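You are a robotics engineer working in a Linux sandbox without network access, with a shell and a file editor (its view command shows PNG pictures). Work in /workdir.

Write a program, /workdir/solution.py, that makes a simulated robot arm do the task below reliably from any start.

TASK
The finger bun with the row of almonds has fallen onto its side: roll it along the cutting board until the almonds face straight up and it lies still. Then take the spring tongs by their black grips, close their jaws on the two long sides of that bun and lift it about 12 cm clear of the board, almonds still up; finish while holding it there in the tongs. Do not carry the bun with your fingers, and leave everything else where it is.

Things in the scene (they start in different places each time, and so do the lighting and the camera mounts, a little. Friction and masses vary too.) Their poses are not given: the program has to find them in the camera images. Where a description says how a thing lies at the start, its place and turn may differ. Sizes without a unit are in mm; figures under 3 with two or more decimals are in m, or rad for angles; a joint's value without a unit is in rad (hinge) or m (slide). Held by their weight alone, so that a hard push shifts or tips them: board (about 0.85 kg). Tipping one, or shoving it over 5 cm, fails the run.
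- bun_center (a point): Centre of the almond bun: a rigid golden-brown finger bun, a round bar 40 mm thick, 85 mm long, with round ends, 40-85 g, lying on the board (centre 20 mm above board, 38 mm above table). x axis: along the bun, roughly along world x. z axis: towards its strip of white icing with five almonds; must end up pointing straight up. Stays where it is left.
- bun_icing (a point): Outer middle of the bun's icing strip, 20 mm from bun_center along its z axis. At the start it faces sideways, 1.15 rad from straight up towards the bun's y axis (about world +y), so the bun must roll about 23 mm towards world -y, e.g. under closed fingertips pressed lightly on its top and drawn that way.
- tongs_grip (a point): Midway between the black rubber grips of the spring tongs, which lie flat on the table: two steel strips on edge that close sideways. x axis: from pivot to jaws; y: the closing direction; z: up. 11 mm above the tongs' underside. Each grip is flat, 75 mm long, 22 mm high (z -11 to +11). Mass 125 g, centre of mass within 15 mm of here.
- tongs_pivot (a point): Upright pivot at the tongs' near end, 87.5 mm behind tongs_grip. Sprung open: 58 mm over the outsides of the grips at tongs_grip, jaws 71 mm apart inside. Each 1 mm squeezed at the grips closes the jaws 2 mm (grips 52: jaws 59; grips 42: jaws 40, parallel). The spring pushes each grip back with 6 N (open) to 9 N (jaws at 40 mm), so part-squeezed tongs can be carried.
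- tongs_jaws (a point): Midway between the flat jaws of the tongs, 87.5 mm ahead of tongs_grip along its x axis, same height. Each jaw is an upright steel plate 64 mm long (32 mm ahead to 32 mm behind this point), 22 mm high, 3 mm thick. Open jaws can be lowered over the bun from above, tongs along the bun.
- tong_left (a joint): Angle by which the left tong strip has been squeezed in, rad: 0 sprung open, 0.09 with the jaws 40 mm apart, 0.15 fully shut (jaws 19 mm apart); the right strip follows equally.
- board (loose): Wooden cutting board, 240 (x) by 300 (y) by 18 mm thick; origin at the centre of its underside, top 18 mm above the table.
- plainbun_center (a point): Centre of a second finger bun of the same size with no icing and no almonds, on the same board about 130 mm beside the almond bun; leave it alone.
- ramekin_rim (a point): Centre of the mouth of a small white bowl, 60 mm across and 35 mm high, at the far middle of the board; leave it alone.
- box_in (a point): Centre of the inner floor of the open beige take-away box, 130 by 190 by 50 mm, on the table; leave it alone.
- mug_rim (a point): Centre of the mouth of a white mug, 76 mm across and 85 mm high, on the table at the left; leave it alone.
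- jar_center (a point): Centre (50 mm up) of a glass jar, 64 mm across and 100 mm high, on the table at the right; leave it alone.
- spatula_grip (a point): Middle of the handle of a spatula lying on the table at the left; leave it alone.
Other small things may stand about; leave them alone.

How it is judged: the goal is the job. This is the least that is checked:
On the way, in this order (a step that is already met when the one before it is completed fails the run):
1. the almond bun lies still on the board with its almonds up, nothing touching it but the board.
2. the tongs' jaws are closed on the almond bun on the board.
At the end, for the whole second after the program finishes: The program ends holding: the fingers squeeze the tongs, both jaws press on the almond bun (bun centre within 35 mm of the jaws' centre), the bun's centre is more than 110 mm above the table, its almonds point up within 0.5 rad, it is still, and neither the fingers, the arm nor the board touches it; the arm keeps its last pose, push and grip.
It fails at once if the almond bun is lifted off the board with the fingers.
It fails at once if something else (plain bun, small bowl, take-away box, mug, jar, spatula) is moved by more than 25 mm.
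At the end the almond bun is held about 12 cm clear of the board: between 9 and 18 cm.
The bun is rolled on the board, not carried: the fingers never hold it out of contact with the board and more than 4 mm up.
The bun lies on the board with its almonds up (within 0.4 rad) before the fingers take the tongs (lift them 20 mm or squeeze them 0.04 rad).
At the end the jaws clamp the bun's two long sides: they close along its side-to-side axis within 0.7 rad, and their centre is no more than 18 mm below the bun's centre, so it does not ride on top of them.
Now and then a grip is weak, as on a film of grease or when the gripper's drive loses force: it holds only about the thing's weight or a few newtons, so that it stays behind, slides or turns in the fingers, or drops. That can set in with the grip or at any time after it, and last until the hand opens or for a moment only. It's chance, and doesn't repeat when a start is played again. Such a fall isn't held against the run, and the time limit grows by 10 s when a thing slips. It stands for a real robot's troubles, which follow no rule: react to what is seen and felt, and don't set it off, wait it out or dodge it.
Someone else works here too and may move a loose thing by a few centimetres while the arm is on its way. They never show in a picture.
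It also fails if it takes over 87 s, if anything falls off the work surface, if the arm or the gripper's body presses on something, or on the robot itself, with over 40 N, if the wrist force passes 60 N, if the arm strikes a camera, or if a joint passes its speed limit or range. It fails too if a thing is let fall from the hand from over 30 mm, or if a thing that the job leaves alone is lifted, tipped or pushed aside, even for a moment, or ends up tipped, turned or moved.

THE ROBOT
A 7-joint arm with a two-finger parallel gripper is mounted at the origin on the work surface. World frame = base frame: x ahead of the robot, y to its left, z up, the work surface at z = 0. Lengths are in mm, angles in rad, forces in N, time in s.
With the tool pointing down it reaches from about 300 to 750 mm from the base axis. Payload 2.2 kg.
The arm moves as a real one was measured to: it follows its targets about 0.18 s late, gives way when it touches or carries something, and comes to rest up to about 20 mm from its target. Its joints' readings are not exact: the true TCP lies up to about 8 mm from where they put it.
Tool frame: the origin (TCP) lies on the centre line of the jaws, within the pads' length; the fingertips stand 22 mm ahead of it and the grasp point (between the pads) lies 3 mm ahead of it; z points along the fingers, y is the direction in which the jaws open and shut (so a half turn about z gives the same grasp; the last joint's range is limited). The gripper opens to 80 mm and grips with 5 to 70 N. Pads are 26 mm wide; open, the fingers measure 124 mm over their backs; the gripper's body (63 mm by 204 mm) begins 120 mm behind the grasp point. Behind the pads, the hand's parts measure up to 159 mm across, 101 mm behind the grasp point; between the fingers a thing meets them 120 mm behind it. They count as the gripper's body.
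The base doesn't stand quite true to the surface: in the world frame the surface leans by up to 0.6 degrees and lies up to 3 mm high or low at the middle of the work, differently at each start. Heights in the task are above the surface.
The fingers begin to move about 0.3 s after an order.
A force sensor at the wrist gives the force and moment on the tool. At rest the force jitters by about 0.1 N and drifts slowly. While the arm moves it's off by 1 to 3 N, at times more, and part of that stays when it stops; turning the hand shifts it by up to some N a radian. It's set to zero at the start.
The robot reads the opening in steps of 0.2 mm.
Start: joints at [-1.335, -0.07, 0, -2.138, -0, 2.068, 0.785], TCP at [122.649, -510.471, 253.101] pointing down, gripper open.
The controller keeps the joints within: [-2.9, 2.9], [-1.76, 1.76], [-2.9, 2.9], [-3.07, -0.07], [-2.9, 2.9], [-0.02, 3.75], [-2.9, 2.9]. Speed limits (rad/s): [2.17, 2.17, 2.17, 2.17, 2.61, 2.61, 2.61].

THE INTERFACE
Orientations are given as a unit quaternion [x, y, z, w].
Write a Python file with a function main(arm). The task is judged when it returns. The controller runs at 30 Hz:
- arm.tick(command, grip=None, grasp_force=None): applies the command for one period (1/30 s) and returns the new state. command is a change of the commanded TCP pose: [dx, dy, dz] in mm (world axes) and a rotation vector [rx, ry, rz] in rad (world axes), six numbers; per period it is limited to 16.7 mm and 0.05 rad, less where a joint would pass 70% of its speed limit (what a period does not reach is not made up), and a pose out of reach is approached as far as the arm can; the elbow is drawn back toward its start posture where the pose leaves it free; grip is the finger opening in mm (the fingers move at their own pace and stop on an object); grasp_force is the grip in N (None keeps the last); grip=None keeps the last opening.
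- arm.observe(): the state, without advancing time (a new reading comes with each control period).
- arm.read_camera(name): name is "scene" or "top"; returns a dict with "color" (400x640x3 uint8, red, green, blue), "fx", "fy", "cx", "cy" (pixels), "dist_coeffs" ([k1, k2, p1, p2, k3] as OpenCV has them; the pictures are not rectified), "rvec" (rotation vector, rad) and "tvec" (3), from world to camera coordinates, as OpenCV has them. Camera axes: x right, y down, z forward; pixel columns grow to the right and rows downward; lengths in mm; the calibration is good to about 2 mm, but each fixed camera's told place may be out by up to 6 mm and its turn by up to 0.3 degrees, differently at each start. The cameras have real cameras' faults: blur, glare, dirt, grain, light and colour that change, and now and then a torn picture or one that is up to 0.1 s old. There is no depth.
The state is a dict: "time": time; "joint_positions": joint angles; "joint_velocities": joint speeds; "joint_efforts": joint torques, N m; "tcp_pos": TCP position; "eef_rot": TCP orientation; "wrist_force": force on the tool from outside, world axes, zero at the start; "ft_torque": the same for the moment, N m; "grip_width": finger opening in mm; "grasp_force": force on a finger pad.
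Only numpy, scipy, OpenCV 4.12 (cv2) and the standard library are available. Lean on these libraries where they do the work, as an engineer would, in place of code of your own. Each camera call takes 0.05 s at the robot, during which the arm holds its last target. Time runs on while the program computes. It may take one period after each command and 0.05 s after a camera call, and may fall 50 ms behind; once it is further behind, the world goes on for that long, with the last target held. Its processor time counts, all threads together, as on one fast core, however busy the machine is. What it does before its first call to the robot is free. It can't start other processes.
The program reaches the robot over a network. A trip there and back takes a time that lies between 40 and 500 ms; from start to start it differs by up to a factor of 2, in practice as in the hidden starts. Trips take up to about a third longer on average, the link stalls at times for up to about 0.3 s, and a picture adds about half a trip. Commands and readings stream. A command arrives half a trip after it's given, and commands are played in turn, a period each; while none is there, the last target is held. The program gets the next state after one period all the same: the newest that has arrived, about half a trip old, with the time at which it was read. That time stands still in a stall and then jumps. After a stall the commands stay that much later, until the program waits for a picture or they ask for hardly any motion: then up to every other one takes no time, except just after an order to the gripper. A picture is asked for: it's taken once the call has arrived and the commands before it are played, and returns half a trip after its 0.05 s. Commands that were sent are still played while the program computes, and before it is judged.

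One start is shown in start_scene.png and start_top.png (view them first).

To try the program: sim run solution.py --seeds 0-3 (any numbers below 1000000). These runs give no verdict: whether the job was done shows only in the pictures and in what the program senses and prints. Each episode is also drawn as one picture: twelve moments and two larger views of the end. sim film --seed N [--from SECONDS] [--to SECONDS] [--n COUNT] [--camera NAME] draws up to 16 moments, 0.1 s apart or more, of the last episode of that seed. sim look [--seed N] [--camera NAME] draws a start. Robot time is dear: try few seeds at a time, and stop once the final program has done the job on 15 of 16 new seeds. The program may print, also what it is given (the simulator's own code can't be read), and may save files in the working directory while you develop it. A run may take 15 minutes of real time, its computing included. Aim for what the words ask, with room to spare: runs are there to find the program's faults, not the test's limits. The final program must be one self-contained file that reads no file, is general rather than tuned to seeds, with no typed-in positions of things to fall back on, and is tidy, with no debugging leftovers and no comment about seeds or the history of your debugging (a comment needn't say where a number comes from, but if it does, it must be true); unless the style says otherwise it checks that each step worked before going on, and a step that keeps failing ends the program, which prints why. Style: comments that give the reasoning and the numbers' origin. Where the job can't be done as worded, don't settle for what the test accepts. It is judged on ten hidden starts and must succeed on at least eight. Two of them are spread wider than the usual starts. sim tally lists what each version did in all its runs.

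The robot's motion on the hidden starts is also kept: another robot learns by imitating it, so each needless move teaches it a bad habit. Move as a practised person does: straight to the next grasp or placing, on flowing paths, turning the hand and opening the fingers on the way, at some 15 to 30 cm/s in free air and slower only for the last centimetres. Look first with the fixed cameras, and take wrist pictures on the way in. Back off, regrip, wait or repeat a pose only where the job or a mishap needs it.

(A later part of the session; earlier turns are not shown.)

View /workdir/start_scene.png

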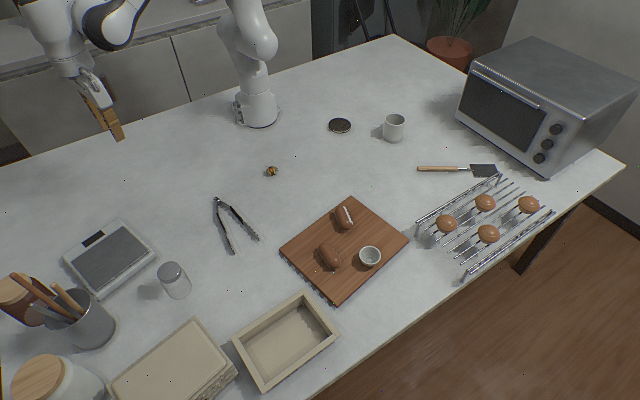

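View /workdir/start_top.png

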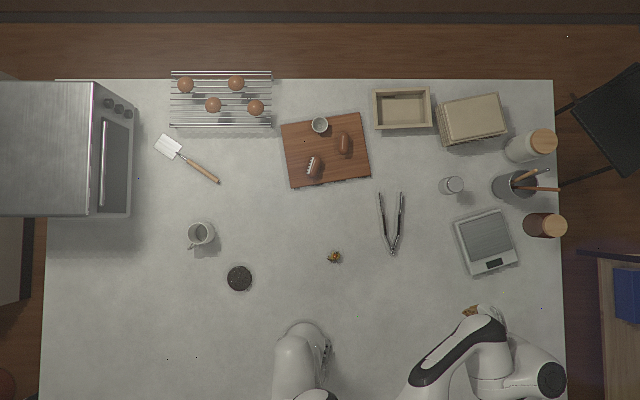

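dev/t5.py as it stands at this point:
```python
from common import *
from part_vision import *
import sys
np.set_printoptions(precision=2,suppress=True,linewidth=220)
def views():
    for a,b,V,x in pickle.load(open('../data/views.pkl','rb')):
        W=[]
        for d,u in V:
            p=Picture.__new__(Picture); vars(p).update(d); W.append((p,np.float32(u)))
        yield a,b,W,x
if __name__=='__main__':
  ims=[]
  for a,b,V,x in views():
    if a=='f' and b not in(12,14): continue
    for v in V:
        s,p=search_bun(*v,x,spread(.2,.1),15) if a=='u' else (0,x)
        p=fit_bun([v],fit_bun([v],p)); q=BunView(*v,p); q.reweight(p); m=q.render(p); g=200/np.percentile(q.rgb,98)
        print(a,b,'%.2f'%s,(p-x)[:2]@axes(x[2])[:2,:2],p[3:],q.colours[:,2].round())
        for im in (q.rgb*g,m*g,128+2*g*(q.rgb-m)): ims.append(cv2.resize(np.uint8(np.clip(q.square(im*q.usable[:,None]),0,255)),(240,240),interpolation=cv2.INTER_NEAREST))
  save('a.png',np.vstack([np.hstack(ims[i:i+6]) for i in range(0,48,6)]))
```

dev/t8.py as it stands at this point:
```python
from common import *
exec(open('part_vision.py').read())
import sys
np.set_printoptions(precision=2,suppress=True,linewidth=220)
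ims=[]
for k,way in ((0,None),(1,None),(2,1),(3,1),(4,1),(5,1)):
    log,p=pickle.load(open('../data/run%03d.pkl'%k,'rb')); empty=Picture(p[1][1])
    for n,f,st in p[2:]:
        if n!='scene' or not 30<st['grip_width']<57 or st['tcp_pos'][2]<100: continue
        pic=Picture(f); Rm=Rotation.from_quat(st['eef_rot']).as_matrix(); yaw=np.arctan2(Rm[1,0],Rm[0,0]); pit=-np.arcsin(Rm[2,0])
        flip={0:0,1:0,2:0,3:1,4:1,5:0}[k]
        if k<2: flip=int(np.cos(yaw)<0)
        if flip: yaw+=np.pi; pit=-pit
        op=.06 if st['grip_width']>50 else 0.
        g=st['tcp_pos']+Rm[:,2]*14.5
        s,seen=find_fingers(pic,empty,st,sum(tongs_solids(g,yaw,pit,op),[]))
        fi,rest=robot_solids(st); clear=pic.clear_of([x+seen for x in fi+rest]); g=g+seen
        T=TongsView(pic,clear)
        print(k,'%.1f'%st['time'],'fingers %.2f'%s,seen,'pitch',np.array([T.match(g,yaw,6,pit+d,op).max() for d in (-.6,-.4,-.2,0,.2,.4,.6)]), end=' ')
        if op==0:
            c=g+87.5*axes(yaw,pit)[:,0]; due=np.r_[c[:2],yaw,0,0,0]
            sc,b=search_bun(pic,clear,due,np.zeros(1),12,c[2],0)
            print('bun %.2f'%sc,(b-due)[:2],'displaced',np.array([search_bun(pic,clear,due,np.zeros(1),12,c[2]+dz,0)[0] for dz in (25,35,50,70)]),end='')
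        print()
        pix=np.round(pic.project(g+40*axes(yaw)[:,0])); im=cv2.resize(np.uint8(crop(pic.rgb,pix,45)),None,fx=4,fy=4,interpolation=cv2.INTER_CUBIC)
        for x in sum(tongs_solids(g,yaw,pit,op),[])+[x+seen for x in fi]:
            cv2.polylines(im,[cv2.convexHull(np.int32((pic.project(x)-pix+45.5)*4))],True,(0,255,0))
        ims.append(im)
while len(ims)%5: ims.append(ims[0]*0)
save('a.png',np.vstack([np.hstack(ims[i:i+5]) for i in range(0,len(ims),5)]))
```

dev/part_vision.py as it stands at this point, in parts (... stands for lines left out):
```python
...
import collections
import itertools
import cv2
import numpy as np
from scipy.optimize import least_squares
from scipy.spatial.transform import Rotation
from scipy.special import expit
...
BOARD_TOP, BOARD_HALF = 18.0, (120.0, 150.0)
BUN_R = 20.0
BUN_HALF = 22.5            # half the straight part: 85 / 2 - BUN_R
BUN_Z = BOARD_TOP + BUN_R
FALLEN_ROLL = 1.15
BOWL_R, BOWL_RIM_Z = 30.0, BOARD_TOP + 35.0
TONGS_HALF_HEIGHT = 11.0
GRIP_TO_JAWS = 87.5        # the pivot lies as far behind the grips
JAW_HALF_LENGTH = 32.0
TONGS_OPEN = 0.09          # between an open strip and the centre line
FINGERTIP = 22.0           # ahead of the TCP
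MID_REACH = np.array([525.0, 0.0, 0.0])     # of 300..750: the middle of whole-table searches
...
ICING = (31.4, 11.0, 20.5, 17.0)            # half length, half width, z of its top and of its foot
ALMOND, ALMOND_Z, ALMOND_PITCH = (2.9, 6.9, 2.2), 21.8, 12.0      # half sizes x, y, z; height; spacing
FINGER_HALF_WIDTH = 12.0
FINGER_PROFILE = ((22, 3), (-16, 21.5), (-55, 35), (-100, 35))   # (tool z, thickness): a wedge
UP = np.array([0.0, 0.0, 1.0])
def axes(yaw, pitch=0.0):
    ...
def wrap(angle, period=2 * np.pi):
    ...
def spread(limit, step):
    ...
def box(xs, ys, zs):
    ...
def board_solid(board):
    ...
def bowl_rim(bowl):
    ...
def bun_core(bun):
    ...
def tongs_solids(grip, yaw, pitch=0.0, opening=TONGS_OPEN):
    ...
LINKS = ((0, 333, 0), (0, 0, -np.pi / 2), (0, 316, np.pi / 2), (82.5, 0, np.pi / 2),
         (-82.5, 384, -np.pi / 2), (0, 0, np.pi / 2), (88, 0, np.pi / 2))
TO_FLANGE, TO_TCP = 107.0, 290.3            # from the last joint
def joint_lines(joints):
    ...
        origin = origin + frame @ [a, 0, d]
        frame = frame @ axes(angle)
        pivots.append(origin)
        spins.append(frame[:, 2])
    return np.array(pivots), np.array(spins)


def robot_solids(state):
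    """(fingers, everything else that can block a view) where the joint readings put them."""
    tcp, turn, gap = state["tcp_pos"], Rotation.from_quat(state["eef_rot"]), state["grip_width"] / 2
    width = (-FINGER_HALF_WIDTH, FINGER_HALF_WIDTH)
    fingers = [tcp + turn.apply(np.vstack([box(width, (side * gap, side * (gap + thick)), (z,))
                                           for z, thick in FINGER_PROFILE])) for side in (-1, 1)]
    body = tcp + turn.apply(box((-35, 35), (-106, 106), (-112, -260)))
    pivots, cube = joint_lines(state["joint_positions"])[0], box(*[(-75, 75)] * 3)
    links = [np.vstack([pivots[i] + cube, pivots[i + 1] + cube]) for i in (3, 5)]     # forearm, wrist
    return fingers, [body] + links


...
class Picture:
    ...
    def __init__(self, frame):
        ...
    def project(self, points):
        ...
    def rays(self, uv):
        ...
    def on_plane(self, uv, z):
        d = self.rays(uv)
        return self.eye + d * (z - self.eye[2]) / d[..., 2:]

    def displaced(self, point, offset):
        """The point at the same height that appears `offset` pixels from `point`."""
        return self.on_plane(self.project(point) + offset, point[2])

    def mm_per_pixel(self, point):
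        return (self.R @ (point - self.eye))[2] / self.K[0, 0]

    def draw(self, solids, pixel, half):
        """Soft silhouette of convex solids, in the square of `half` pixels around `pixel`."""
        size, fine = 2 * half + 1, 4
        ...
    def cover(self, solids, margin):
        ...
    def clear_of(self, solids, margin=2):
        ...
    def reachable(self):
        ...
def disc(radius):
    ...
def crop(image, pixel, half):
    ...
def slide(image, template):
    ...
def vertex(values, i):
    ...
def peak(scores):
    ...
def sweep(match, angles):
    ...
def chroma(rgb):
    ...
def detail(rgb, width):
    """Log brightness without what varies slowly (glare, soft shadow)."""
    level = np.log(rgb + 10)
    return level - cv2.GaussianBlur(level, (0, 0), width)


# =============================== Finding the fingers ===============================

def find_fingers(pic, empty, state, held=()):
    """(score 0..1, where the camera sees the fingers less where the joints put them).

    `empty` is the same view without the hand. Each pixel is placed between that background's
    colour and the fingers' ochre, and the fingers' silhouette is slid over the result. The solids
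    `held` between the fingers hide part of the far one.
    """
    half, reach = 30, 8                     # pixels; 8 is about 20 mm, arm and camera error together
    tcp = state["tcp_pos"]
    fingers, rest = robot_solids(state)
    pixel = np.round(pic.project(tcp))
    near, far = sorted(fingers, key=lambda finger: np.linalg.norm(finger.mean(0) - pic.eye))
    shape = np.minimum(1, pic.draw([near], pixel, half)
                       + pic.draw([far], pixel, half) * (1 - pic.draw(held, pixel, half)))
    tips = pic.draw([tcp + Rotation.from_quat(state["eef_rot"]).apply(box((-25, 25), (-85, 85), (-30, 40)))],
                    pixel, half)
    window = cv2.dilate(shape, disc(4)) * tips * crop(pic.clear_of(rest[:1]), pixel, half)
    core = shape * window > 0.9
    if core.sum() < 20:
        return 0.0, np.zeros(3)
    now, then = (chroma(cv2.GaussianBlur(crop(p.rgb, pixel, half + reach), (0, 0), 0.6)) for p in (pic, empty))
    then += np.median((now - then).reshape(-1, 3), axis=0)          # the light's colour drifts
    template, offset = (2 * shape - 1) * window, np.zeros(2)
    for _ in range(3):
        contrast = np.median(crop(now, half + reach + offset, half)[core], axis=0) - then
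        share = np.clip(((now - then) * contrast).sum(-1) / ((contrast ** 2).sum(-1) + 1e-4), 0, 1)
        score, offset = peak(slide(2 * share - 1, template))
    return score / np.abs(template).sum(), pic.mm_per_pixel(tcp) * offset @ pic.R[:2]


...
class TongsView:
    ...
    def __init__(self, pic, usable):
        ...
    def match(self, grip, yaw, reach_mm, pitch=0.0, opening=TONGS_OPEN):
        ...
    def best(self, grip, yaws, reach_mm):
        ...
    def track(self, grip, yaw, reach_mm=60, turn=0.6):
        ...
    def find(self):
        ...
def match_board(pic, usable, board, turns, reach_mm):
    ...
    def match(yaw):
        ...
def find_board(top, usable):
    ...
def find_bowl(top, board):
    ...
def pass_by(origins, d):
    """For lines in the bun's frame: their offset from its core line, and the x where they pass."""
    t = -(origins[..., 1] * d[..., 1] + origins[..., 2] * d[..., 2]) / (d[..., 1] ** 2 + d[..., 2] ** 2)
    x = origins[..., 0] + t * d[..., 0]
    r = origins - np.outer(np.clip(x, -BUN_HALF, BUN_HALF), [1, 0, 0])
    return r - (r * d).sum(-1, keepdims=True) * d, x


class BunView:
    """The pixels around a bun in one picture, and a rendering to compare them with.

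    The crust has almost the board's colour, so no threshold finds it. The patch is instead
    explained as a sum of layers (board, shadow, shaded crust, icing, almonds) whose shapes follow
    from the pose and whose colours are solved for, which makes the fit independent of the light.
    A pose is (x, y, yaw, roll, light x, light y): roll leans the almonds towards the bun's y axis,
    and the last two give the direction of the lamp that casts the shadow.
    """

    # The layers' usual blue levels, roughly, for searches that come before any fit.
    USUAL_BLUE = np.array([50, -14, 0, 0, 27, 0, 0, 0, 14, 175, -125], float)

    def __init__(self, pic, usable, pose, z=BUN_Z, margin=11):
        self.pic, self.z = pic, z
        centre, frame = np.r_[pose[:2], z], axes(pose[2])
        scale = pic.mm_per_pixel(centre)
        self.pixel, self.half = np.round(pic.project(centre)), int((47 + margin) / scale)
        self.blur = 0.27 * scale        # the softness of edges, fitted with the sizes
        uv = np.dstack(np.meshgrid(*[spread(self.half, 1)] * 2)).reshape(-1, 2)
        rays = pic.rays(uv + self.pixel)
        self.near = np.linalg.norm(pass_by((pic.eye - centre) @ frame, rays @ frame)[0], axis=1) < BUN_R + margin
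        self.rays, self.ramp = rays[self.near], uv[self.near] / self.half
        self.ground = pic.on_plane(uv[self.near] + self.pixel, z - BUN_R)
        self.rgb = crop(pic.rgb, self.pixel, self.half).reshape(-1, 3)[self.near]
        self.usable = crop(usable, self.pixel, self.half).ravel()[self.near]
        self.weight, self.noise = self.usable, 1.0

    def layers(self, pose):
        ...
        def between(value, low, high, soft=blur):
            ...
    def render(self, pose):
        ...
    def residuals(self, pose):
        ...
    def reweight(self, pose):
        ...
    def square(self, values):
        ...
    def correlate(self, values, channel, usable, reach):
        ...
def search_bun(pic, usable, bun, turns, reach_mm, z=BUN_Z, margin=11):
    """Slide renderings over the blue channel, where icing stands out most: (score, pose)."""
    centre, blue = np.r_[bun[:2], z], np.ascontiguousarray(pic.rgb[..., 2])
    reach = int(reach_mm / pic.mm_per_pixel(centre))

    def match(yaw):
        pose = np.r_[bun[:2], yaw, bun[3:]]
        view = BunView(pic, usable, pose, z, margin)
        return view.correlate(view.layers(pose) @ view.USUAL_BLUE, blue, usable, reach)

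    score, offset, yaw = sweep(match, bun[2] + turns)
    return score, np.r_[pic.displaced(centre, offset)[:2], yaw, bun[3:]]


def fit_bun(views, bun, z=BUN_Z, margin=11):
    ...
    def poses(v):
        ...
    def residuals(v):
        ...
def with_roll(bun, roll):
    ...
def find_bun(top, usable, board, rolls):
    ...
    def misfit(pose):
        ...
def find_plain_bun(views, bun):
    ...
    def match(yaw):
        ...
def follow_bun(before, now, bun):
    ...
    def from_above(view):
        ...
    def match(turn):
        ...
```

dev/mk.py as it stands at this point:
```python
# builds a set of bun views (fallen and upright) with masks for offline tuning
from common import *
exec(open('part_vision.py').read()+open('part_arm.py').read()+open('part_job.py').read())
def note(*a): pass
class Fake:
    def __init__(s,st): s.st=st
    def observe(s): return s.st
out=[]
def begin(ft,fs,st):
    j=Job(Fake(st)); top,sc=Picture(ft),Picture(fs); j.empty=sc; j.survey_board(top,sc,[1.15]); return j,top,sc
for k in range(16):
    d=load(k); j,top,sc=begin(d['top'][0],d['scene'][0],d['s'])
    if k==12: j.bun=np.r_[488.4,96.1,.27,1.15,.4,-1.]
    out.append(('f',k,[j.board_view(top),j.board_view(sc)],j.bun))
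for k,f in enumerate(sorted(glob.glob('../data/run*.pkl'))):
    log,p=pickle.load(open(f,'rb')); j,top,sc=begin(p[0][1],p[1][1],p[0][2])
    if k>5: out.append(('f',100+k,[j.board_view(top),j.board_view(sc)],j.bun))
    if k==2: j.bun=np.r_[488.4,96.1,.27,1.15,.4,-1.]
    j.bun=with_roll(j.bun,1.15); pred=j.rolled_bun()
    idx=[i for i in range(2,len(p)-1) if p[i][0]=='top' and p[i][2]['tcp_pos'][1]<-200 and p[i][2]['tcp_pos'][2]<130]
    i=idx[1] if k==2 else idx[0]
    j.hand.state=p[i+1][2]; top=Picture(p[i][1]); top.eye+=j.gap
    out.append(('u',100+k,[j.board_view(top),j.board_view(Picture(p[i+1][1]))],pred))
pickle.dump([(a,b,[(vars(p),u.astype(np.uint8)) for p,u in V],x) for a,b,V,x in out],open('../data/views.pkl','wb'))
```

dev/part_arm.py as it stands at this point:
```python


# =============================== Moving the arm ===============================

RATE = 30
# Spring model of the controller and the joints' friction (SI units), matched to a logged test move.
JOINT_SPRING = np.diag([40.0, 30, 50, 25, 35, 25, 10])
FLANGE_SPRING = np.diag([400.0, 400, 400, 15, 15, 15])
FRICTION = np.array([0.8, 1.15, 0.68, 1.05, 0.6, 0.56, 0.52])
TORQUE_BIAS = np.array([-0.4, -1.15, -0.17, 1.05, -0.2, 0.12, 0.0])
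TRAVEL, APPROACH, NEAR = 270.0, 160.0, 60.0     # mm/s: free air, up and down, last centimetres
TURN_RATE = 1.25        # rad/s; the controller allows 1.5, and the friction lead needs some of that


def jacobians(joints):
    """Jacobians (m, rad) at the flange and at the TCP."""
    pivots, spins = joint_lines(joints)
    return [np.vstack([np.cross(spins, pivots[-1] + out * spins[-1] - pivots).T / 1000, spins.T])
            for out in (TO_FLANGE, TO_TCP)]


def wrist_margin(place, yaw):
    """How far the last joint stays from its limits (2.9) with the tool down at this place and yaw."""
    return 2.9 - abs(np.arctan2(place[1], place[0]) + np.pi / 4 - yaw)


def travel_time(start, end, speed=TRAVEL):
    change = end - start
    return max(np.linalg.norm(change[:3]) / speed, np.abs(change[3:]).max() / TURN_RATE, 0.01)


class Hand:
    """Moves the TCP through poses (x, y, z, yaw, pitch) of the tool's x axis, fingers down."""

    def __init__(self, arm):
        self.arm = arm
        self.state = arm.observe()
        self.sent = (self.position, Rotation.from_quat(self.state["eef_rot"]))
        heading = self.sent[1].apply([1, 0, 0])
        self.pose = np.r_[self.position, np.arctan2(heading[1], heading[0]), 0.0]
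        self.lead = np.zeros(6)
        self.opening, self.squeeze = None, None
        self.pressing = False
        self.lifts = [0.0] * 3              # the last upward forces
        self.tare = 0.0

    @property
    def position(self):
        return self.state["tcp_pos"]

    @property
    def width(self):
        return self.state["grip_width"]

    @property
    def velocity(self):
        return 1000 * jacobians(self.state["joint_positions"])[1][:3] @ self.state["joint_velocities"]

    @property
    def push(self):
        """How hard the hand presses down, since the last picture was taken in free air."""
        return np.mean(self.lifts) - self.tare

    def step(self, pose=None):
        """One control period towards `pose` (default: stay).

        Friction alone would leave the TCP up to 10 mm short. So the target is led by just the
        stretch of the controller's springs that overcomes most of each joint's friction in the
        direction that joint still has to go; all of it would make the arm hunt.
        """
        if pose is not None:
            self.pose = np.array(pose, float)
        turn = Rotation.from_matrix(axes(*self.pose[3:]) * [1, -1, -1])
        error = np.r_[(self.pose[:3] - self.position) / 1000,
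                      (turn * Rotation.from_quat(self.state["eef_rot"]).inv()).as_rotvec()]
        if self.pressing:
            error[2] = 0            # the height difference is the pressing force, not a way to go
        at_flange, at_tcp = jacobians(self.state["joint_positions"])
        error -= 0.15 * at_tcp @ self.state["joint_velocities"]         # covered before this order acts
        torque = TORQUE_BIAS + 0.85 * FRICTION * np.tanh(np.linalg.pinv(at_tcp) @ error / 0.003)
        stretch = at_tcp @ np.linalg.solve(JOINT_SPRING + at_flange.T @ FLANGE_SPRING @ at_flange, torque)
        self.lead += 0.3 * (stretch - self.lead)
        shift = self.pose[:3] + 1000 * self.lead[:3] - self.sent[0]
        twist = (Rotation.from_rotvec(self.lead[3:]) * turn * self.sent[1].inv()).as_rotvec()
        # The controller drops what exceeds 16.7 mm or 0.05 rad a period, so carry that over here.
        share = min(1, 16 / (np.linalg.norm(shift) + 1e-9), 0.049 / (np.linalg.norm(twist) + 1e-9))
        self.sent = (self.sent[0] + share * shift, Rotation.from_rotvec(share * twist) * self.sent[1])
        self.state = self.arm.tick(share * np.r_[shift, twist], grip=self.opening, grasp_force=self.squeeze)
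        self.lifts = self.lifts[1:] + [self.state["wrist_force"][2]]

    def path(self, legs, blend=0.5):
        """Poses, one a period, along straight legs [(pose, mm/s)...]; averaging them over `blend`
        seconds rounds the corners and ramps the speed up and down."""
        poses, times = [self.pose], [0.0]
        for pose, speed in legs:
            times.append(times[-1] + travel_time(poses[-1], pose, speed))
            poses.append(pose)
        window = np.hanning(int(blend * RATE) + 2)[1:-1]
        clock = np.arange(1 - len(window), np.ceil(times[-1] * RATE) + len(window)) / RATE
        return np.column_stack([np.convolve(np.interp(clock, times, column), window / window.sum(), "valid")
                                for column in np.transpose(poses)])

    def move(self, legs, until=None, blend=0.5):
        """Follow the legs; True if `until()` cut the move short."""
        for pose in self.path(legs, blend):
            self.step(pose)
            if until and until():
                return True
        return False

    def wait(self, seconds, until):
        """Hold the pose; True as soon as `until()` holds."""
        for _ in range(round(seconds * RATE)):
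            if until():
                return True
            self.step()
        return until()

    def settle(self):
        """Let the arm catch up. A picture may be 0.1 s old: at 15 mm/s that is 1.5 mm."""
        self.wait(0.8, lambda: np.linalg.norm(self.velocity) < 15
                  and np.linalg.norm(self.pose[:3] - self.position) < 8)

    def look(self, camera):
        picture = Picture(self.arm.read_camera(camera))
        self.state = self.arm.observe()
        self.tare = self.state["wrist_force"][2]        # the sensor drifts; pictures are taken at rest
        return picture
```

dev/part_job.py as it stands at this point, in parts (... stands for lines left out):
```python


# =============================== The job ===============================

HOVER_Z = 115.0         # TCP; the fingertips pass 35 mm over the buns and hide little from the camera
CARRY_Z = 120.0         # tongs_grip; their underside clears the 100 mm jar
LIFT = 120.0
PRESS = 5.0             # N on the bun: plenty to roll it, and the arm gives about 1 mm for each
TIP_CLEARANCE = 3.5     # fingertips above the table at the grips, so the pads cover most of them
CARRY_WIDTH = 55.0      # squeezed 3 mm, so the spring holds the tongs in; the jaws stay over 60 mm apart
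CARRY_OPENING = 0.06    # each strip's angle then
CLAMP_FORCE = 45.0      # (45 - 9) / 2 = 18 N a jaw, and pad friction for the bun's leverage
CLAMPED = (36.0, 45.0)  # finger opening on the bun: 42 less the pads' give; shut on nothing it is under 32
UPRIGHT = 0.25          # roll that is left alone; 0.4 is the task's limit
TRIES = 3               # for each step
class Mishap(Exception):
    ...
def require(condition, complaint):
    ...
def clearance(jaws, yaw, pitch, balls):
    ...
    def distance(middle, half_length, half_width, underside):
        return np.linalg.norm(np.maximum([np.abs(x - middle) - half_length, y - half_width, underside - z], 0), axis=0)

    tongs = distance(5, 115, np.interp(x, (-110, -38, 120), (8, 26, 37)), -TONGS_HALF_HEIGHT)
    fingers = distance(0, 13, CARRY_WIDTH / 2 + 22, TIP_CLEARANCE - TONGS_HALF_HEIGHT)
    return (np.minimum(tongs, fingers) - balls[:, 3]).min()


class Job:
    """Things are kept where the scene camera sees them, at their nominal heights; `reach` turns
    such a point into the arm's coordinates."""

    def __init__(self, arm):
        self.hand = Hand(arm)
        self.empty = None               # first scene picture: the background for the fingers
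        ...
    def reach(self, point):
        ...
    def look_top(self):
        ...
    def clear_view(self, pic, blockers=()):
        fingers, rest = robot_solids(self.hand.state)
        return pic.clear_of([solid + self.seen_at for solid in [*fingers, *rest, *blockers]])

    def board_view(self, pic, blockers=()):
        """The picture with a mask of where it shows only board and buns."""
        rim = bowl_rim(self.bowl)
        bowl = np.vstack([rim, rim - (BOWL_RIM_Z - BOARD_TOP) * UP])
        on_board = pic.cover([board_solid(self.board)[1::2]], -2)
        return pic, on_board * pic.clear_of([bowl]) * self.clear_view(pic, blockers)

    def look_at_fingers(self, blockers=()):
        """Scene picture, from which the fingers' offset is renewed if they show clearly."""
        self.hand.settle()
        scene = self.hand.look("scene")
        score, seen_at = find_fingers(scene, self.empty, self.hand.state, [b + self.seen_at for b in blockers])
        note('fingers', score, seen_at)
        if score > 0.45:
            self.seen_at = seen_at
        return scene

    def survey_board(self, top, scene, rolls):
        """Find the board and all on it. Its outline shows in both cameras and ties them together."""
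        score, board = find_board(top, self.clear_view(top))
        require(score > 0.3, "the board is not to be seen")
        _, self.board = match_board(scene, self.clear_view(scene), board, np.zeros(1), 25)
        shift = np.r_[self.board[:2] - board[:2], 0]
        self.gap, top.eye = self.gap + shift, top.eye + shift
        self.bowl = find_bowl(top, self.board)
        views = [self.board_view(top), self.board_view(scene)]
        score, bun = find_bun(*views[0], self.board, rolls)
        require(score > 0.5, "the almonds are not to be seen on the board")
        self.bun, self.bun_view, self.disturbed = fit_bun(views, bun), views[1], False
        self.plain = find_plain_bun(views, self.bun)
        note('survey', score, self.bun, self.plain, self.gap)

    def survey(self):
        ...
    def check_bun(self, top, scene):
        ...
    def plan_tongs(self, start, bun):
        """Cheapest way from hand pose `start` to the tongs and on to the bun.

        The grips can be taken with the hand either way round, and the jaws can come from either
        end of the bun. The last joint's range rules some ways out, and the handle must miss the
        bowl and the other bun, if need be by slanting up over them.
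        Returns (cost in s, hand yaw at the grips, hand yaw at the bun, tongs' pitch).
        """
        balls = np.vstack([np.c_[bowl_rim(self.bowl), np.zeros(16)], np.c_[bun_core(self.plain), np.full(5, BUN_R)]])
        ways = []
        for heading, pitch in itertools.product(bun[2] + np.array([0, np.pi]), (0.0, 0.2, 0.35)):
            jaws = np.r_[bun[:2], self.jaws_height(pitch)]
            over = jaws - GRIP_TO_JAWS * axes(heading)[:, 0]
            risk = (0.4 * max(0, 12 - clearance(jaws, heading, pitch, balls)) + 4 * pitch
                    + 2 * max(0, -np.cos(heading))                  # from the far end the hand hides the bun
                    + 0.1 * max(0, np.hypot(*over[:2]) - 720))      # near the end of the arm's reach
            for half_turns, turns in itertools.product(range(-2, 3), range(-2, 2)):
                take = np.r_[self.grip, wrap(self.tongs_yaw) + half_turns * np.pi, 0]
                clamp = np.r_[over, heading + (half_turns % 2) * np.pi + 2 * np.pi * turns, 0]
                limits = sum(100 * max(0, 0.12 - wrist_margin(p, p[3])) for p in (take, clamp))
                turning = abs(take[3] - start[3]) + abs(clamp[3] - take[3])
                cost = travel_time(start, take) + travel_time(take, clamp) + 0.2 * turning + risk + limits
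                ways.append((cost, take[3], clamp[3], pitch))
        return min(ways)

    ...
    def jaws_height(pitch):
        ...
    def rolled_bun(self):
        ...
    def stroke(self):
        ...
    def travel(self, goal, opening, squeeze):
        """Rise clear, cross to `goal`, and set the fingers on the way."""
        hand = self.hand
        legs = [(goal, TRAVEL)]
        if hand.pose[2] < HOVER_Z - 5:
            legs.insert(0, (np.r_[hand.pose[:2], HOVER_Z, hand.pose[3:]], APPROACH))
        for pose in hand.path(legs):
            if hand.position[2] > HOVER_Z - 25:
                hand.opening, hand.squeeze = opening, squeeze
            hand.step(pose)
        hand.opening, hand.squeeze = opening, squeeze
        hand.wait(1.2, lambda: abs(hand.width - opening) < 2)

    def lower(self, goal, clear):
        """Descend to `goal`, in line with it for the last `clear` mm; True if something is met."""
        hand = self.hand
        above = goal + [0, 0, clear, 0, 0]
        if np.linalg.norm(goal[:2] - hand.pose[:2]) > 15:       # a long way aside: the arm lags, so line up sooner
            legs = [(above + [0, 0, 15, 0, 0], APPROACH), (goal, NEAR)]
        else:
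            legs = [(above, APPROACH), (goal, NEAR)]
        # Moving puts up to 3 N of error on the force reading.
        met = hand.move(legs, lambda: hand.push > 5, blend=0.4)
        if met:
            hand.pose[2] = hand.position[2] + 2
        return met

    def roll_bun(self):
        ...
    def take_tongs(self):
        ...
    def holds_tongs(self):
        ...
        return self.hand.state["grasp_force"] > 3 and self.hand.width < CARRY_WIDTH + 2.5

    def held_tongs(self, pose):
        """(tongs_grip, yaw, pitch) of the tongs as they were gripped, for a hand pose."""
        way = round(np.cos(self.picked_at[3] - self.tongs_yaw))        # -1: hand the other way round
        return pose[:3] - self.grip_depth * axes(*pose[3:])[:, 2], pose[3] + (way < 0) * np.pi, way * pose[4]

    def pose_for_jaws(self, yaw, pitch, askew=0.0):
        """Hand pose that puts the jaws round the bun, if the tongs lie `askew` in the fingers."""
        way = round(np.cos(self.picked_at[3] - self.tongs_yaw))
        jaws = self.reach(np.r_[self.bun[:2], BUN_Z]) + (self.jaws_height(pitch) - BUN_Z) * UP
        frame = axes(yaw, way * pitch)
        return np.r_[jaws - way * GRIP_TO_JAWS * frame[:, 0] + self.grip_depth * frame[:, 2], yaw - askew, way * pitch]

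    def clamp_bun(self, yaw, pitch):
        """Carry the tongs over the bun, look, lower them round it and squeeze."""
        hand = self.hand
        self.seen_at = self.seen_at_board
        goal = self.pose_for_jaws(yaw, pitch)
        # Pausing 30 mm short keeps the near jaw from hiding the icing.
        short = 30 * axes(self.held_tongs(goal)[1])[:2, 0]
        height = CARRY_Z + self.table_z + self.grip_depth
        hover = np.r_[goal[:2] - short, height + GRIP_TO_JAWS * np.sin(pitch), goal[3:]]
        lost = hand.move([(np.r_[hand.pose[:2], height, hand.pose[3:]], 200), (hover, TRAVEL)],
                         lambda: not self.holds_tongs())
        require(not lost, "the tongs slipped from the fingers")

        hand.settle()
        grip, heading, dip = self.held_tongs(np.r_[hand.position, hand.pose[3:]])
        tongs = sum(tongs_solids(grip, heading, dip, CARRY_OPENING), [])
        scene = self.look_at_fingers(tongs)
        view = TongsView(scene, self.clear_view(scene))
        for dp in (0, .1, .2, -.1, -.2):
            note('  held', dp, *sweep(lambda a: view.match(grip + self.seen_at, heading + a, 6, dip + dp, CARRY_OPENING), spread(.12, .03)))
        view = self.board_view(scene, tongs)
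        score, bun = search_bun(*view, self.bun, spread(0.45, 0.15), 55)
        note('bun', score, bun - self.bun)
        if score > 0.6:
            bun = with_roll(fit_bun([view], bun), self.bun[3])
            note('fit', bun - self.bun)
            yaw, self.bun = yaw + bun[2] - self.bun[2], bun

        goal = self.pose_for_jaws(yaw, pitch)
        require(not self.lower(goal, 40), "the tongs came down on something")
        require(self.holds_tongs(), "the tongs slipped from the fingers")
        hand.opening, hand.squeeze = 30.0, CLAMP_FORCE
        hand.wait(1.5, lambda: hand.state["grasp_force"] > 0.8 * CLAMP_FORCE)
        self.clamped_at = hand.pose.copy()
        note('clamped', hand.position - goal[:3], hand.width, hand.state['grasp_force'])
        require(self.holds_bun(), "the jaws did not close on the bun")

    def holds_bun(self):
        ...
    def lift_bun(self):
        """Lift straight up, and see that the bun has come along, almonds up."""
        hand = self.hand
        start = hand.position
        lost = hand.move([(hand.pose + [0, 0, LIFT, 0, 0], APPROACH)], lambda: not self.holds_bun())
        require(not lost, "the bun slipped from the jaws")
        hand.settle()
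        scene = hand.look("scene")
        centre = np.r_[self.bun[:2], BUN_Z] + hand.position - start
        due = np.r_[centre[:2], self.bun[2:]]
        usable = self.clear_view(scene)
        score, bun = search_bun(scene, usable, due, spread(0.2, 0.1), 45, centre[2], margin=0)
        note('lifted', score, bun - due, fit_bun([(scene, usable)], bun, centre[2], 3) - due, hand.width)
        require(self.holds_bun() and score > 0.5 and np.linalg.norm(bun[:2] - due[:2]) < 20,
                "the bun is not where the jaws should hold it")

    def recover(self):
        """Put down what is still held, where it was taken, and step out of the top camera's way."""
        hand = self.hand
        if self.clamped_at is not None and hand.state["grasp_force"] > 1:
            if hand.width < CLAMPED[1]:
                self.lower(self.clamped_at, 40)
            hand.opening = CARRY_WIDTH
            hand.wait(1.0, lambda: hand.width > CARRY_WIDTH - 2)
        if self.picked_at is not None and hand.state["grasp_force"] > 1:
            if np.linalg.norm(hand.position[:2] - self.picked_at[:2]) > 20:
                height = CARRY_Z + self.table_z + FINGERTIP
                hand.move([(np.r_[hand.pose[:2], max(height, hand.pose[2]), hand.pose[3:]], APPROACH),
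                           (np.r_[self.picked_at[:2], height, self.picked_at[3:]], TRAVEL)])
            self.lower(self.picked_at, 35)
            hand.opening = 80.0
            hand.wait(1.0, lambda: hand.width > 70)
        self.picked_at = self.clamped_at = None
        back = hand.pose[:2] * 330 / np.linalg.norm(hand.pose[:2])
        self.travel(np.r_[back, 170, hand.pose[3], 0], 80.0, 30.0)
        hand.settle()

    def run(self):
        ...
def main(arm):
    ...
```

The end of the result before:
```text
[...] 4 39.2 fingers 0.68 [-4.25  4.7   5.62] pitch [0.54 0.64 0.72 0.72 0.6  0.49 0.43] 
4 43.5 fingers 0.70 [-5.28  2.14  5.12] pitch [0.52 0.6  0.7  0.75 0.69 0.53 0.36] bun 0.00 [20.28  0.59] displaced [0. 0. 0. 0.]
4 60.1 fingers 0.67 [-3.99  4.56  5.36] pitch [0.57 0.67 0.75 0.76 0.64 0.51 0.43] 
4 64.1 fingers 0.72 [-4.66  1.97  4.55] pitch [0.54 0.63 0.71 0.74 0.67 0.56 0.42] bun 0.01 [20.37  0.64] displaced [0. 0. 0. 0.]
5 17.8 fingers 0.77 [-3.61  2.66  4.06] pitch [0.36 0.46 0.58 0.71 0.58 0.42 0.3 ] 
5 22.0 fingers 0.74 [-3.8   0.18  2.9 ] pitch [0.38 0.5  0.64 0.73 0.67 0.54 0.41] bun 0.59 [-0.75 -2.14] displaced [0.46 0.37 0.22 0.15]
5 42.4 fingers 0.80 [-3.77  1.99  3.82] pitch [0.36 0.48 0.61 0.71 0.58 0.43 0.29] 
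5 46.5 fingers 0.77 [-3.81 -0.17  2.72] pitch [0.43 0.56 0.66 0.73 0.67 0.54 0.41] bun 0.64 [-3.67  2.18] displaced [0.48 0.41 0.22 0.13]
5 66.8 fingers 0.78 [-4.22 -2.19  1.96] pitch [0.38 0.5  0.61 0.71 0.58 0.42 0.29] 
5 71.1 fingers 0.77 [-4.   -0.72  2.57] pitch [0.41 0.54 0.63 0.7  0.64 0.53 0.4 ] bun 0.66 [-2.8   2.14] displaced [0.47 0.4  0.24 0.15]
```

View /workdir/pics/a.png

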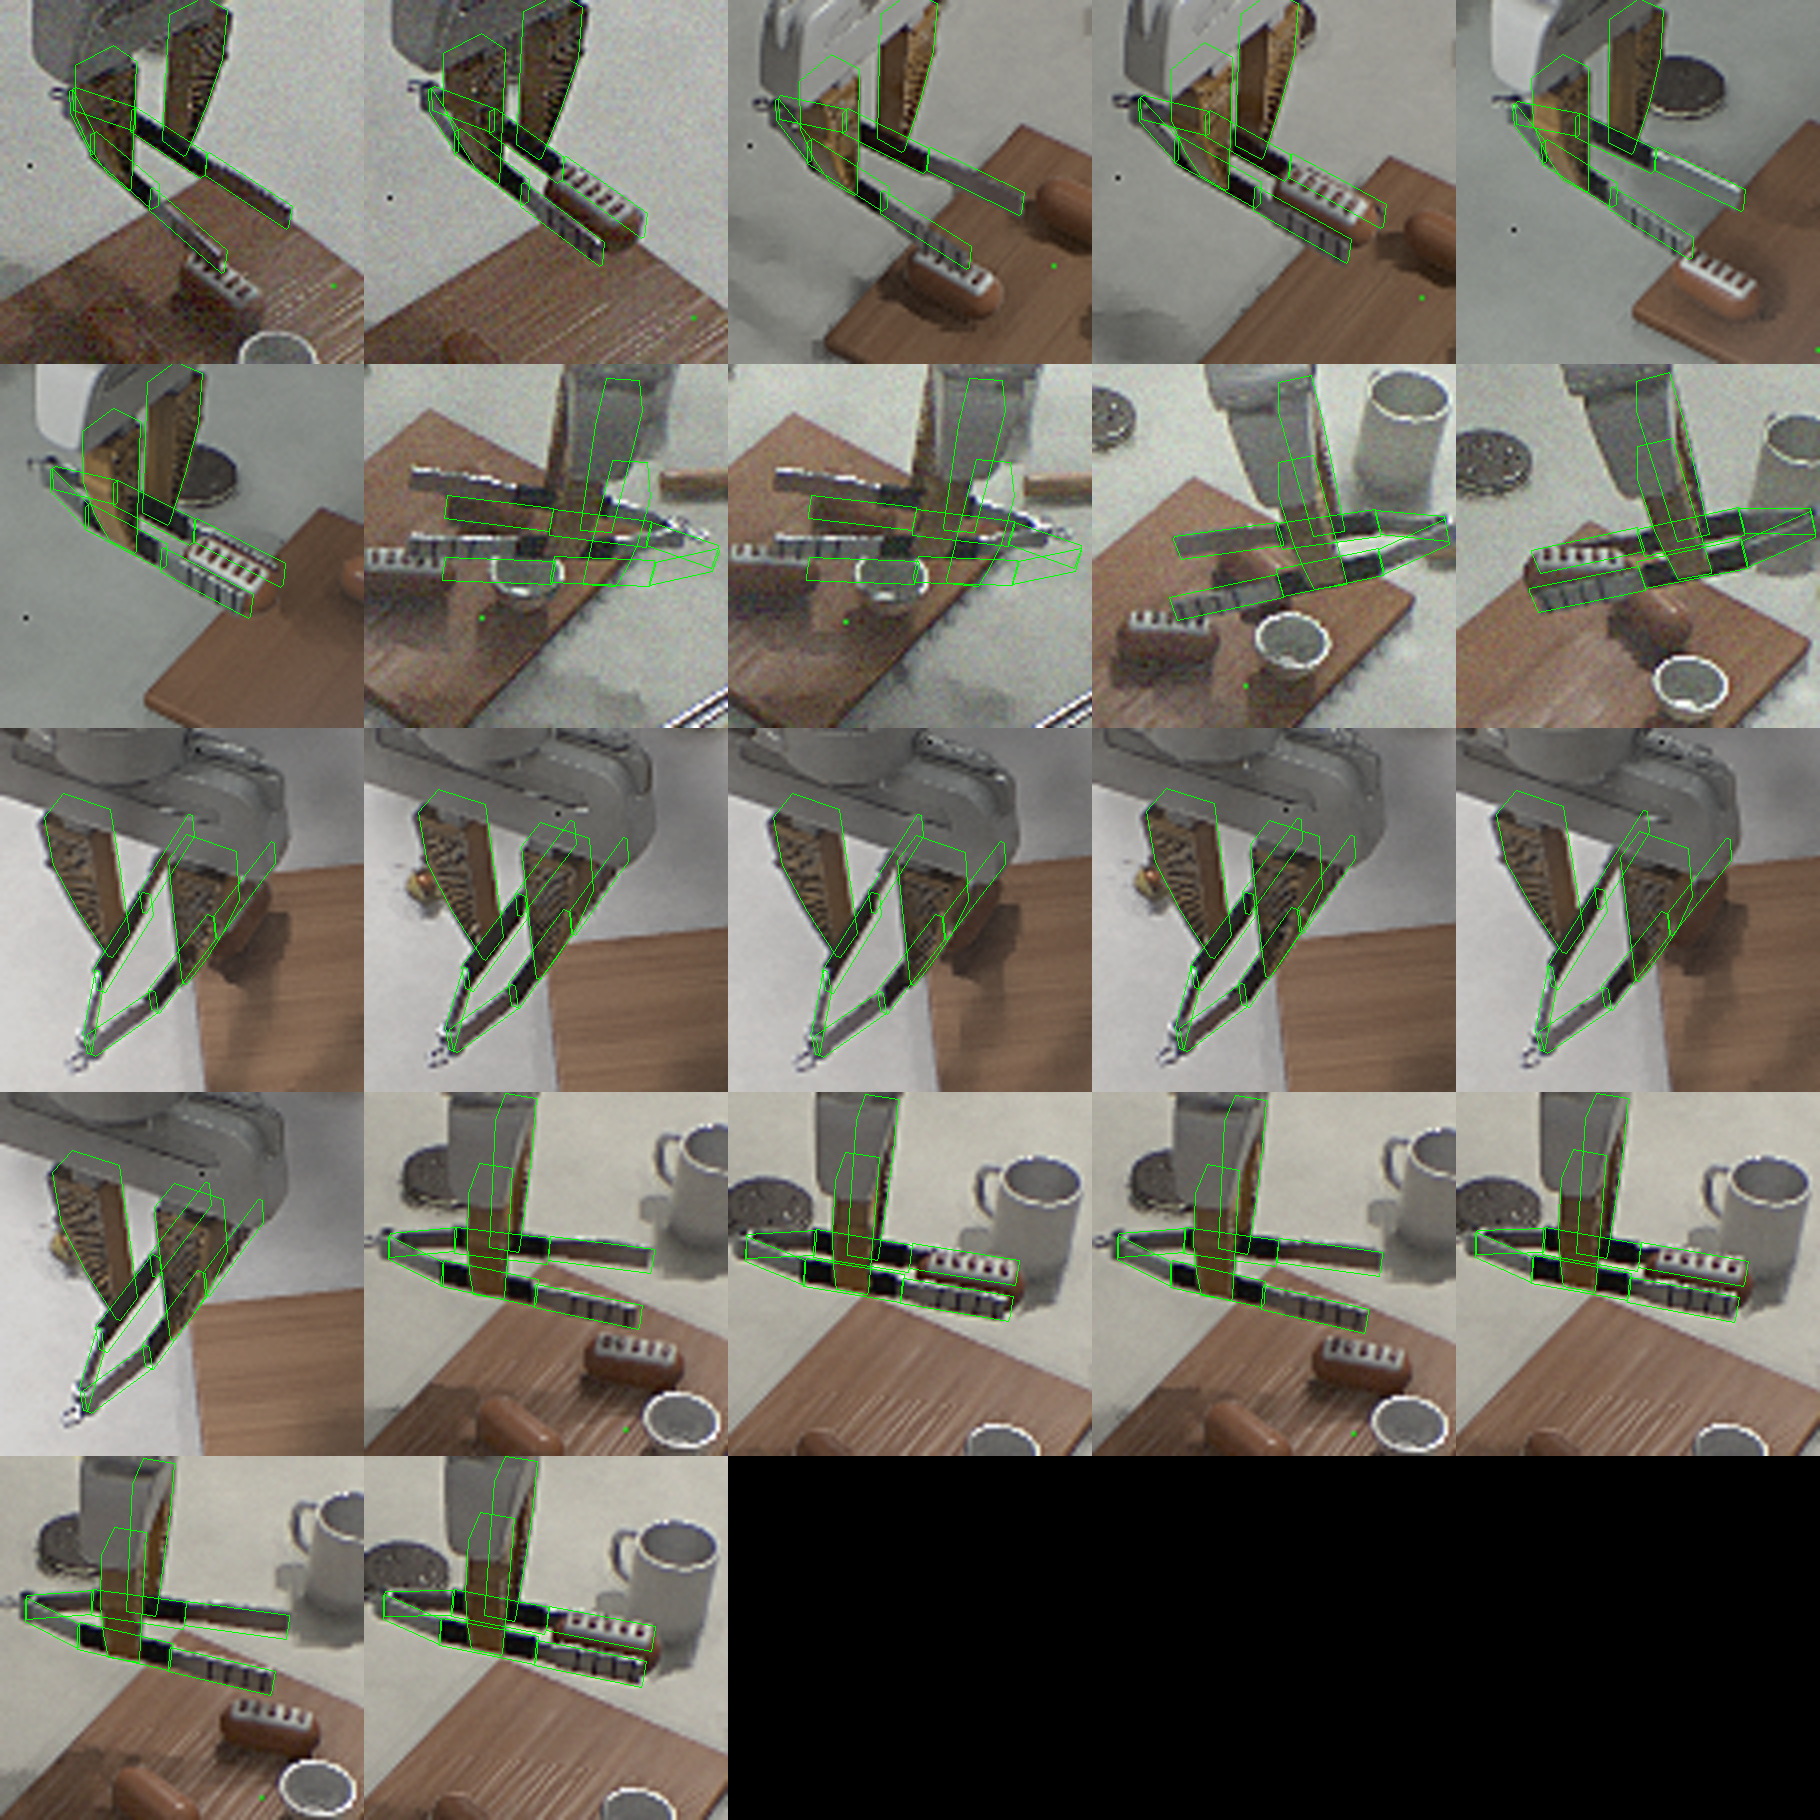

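```bash
cd /workdir/dev; cat > ed.py <<'E'
class F:
    def __init__(s,n): s.n=n; s.s=open(n).read()
    def rep(s,a,b):
        assert s.s.count(a)==1,(s.s.count(a),a)
        s.s=s.s.replace(a,b); return s
    def span(s,a,b,new):
        i=s.s.index(a); j=s.s.index(b,i); s.s=s.s[:i]+new+s.s[j:]; return s
    def save(s): open(s.n,'w').write(s.s)
E
python3 - <<'E'
from ed import F
f=F('part_vision.py')
f.span("    # The layers' usual blue","    def __init__(self, pic, usable, pose","""    # Blue less half of red makes icing stand out more than glints, which keep the crust's red.
    # USUAL holds the layers' rough levels in that mix, for searches that come before any fit.
    MIX = np.float32([-0.55, 0, 1])
    USUAL = np.array([-8, 3, 0, 0, -16, 0, 0, 0, -8, 80, -75], float)

""")
f.rep('"""Slide renderings over the blue channel, where icing stands out most: (score, pose)."""','"""Slide renderings of the bun, turned by each of `turns`, over the picture: (score, pose)."""')
f.rep("centre, blue = np.r_[bun[:2], z], np.ascontiguousarray(pic.rgb[..., 2])","centre, white = np.r_[bun[:2], z], pic.rgb @ BunView.MIX")
f.rep("view.USUAL_BLUE, blue,","view.USUAL, white,")
f.rep("def find_fingers(pic, empty, state, held=()):","def find_fingers(pic, empty, state, guess, reach_mm, held=()):")
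f.rep("""    half, reach = 30, 8                     # pixels; 8 is about 20 mm, arm and camera error together
    tcp = state["tcp_pos"]
    fingers, rest = robot_solids(state)
    pixel = np.round(pic.project(tcp))
""","""    tcp = state["tcp_pos"] + guess
    fingers, rest = robot_solids(state, guess)
    pixel, half, reach = np.round(pic.project(tcp)), 30, round(reach_mm / pic.mm_per_pixel(tcp))
""")
f.rep("return 0.0, np.zeros(3)","return 0.0, guess")
f.rep("np.abs(template).sum(), pic.mm_per_pixel(tcp) * offset @ pic.R[:2]","np.abs(template).sum(), guess + pic.sideways(tcp, offset)")
f.rep("    def mm_per_pixel(",'''    def sideways(self, point, offset):
        """The shift across the view that moves `point` by `offset` pixels."""
        return self.mm_per_pixel(point) * offset @ self.R[:2]

    def mm_per_pixel(''')
f.rep("def robot_solids(state):","def robot_solids(state, shift):").rep('where the joint readings put them."""\n    tcp, turn, gap = state["tcp_pos"],','at `shift` from where the joints put them."""\n    tcp, turn, gap = state["tcp_pos"] + shift,')
f.rep('[0], box(*[(-75, 75)] * 3)','[0] + shift, box(*[(-75, 75)] * 3)')
f.save()

f=F('part_arm.py')
f.rep("        self.pressing = False\n","        self.pressing = False\n        self.load = 0.0                     # weight in the fingers\n")
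f.rep("        stretch = at_tcp @","        torque += self.load * at_tcp[2]\n        stretch = at_tcp @")
f.save()

f=F('part_job.py')
f.rep("""        return np.linalg.norm(np.maximum([np.abs(x - middle) - half_length, y - half_width, underside - z], 0), axis=0)
""","""        outside = np.array([np.abs(x - middle) - half_length, y - half_width, underside - z])
        return np.linalg.norm(np.maximum(outside, 0), axis=0) + np.minimum(outside.max(0), 0)
""")
f.rep("""        fingers, rest = robot_solids(self.hand.state)
        return pic.clear_of([solid + self.seen_at for solid in [*fingers, *rest, *blockers]])
""","""        fingers, rest = robot_solids(self.hand.state, self.seen_at)
        return pic.clear_of([*fingers, *rest, *blockers])
""")
f.span("    def look_at_fingers(","    def survey_board",'''    def look_at_fingers(self):
        """Scene picture, from which the fingers' offset is renewed if they show clearly."""
        self.hand.settle()
        scene = self.hand.look("scene")
        score, seen_at = find_fingers(scene, self.empty, self.hand.state, self.seen_at, 20)
        note('fingers', score, seen_at)
        if score > 0.45:
            self.seen_at = seen_at
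        return scene

    def look_at_held_tongs(self, opening):
        """Scene picture of the tongs in the fingers; checks that they have not turned in them.
        Returns the picture, the tongs' solids and the middle of their jaws, as the camera sees them."""
        hand = self.hand
        hand.settle()
        scene = hand.look("scene")
        grip, yaw, pitch = self.held_tongs(np.r_[hand.position, hand.pose[3:]])

        def solids():
            return sum(tongs_solids(grip + self.seen_at, yaw, pitch, opening), [])

        # Fingers and grips each give the offset to 2 mm or so; take the middle of them and the last one.
        offsets = [self.seen_at]
        score, seen_at = find_fingers(scene, self.empty, hand.state, self.seen_at, 10, solids())
        offsets.append(seen_at if score > 0.55 else self.seen_at)
        view = TongsView(scene, self.clear_view(scene))
        level, shift = peak(view.match(grip + self.seen_at, yaw, 10, pitch, opening))
        offsets.append(self.seen_at + scene.sideways(grip, shift) * (level > 0.45))
        self.seen_at = np.median(offsets, axis=0)
        best, _, dip = sweep(lambda dip: view.match(grip + self.seen_at, yaw, 10, pitch + dip, opening), spread(1.2, 0.15))
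        note('held', score, level, *offsets, best, dip)
        require(abs(dip) < 0.2 or best < level + 0.08, "the tongs have turned in the fingers")
        return scene, solids(), grip + self.seen_at + GRIP_TO_JAWS * axes(yaw, pitch)[:, 0]

''')
f.rep("(0.0, 0.2, 0.35)","(0.0, 0.15, 0.3, 0.45)").rep("risk = (0.4 * max(0, 12 -","risk = (max(0, 12 -").rep("+ 2 * max(0, -np.cos(heading))   ","+ 8 * (np.cos(heading) < 0)      ")
f.rep("100 * max(0, 0.12 - wrist_margin(p, p[3]))","500 * max(0, 0.06 - wrist_margin(p, p[3]))")
f.rep("def pose_for_jaws(self, yaw, pitch, askew=0.0):","def pose_for_jaws(self, yaw, pitch):").rep(", if the tongs lie `askew` in the fingers.",".").rep("yaw - askew","yaw")
f.span("""        hand.settle()
        grip, heading, dip""","        goal = self.pose_for_jaws(yaw, pitch)\n        require(not self.lower",'''        scene, tongs, _ = self.look_at_held_tongs(CARRY_OPENING)
        view = self.board_view(scene, tongs)
        if icing_shows(*view, np.r_[self.bun[:2], BUN_Z]):
            _, bun = search_bun(*view, self.bun, spread(0.45, 0.15), 55)
            score, bun = search_bun(*view, bun, spread(0.1, 0.05), 8)
            note('bun', score, bun - self.bun)
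            require(score > 0.55, "the bun is no longer where it was")
            yaw, self.bun = yaw + bun[2] - self.bun[2], bun

''')
f.rep("        hand = self.hand\n        self.seen_at = self.seen_at_board\n","        hand = self.hand\n        self.seen_at, hand.load = self.seen_at_board, TONGS_WEIGHT\n")
f.rep("        start = hand.position\n        lost","        lost")
f.span("""        hand.settle()
        scene = hand.look("scene")
        centre =""","    def recover",'''        scene, _, jaws = self.look_at_held_tongs(0.0)
        usable = self.clear_view(scene)
        if icing_shows(scene, usable, jaws):
            due = np.r_[jaws[:2], self.bun[2:]]
            score, bun = search_bun(scene, usable, due, np.zeros(1), 15, jaws[2], margin=0)
            note('lifted', score, (bun - due)[:2] @ axes(due[2])[:2, :2], 'roll was', due[3], hand.width)
            require(score > 0.35, "the almonds do not show between the jaws")
        require(self.holds_bun(), "the bun slipped from the jaws")

''')
f.rep("        self.picked_at = self.clamped_at = None\n","        self.picked_at, self.clamped_at, hand.load = None, None, 0.0\n")
f.rep("PRESS = 5.0 ","TONGS_WEIGHT = 0.125 * 9.81\nPRESS = 5.0 ")
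f.rep("class Job:",'''def icing_shows(pic, usable, centre):
    """Whether most of an upright bun's icing is in view, if its centre is there."""
    return crop(usable, pic.project(centre + BUN_R * UP), 6).mean() > 0.4


class Job:''')
f.save()
E
OMP_NUM_THREADS=1 python3 t3.py 0 16 | cut -c1-110
cat > t9.py <<'E'
from t5 import *
for a,b,V,x in views():
    if a=='u':
        print(b,[ '%.2f'%search_bun(*v,x,spread(.2,.1),18)[0] for v in V], '%.2f'%find_bun(*V[0],x,(-1.15,0,1.15))[0], find_bun(*V[0],x,(-1.15,0,1.15))[1]-x)
E
python3 t9.py; sed -i 's/find_fingers(pic,empty,st,/find_fingers(pic,empty,st,np.zeros(3),14,/; s/robot_solids(st)/robot_solids(st,0)/' t8.py; python3 t8.py | grep bun | sed 's/fingers.*bun/bun/'
```

```text
0 0.62 0.80 [-15.23   4.74] 0.75 [502.93 117.04   0.87   1.21  -2.88  -2.52] [ 0.87  1.2  -3.23 -2.78] 0.81 [0
1 0.89 0.80 [  6.84 -10.64] 0.86 [531.54  67.75  -0.58   1.19  -0.78   0.17] [-0.59  1.19 -0.71  0.15] 0.85 [0
2 0.89 0.82 [-9.87  1.43] 0.78 [601.5  110.77  -0.27   1.19   0.09   0.57] [-0.26  1.17  0.15  0.99] 0.87 [0.0
3 0.89 0.83 [2.35 0.99] 0.85 [574.95  44.17   0.3    1.19   0.82   0.73] [0.3  1.19 0.82 0.78] 0.78 [0.07 0.27
4 0.87 0.81 [-5.71  4.75] 0.79 [503.63 -43.63  -1.06   1.29  -0.54  -0.23] [-1.06  1.26 -0.52 -0.18] 0.87 [0.0
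5 0.86 0.79 [-0.24 -3.06] 0.86 [555.92  62.52   0.14   1.18  -0.09   1.12] [ 0.14  1.18 -0.13  1.09] 0.85 [0.0
6 0.91 0.86 [0.75 6.41] 0.83 [448.43 207.     0.62   1.17  -0.78  -0.1 ] [ 0.62  1.18 -0.83 -0.12] 0.87 [0.06 
7 0.88 0.75 [-3.68  6.88] 0.86 [536.08 -64.66   0.26   1.21   1.01   0.07] [0.24 1.2  0.76 0.15] 0.83 [0.06 0.
8 0.87 0.82 [ 8.74 -2.95] 0.86 [556.86 183.26   0.16   1.17  -0.15  -0.72] [ 0.16  1.17 -0.19 -0.75] 0.84 [0.0
9 0.86 0.77 [-10.91   1.64] 0.73 [532.04 210.4    0.72   1.13  -0.33   0.9 ] [ 0.71  1.09 -0.4   0.71] 0.86 [0
10 0.88 0.81 [2.44 6.13] 0.88 [625.77  -4.38  -0.07   1.17  -1.46   1.24] [-0.06  1.16 -1.27  1.05] 0.87 [0.06
11 0.83 0.82 [ 3.94 -5.08] 0.82 [499.48  95.08   0.04   1.21  -0.09  -0.54] [ 0.03  1.22 -0.12 -0.54] 0.84 [0.
12 0.89 0.80 [ 6.12 -9.47] 0.67 [479.96 129.01   0.28  -1.47  -0.26   0.99] [ 0.27 -1.5  -0.27  0.99] 0.87 [0.
13 0.87 0.77 [-7.   -3.96] 0.78 [576.13  66.57  -0.67   1.18  -0.02   0.74] [-0.67  1.18 -0.07  0.57] 0.88 [0.
14 0.88 0.82 [0.32 0.08] 0.83 [494.38  52.16   0.45   1.2    1.5   -1.07] [ 0.45  1.21  1.56 -1.17] 0.79 [0.06
15 0.89 0.83 [ 3.31 -3.69] 0.80 [594.65 154.62  -0.07   1.25   0.4   -0.82] [-0.08  1.27  0.61 -1.03] 0.85 [0.
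100 ['0.85', '0.77'] 0.82 [ 2.05 -0.33 -0.01  0.03 -0.04 -0.49]
101 ['0.91', '0.92'] 0.85 [-0.9   0.32 -0.01 -0.    0.01  0.03]
102 ['0.85', '0.82'] 0.83 [ 4.68 -2.93  0.05 -0.01 -0.29  0.26]
103 ['0.81', '0.85'] 0.71 [-1.46 -0.58 -0.01 -0.16  2.52  3.26]
104 ['0.88', '0.88'] 0.87 [ 3.58 -3.16  0.    0.06 -0.11  0.11]
105 ['0.85', '0.90'] 0.79 [ 1.74 -0.91 -0.    0.04  0.25 -0.19]
0 22.9 bun 0.75 [-2.87  2.22] displaced [0.56 0.56 0.52 0.28]
1 23.7 bun 0.74 [-2.26 -4.94] displaced [0.47 0.47 0.46 0.42]
2 36.3 bun 0.53 [  7.65 -12.32] displaced [0.35 0.36 0.35 0.31]
3 60.5 bun 0.68 [ 4.48 -2.46] displaced [0.34 0.35 0.34 0.22]
4 18.2 bun 0.00 [8.13 4.14] displaced [0. 0. 0. 0.]
4 43.5 bun 0.00 [11.61 -2.02] displaced [0. 0. 0. 0.]
4 64.1 bun 0.00 [8.3  0.07] displaced [0. 0. 0. 0.]
5 22.0 bun 0.55 [ 0.14 -3.29] displaced [0.37 0.29 0.18 0.15]
5 46.5 bun 0.59 [-2.46 -0.28] displaced [0.39 0.33 0.18 0.13]
5 71.1 bun 0.61 [-2.14  0.61] displaced [0.38 0.32 0.19 0.14]
```

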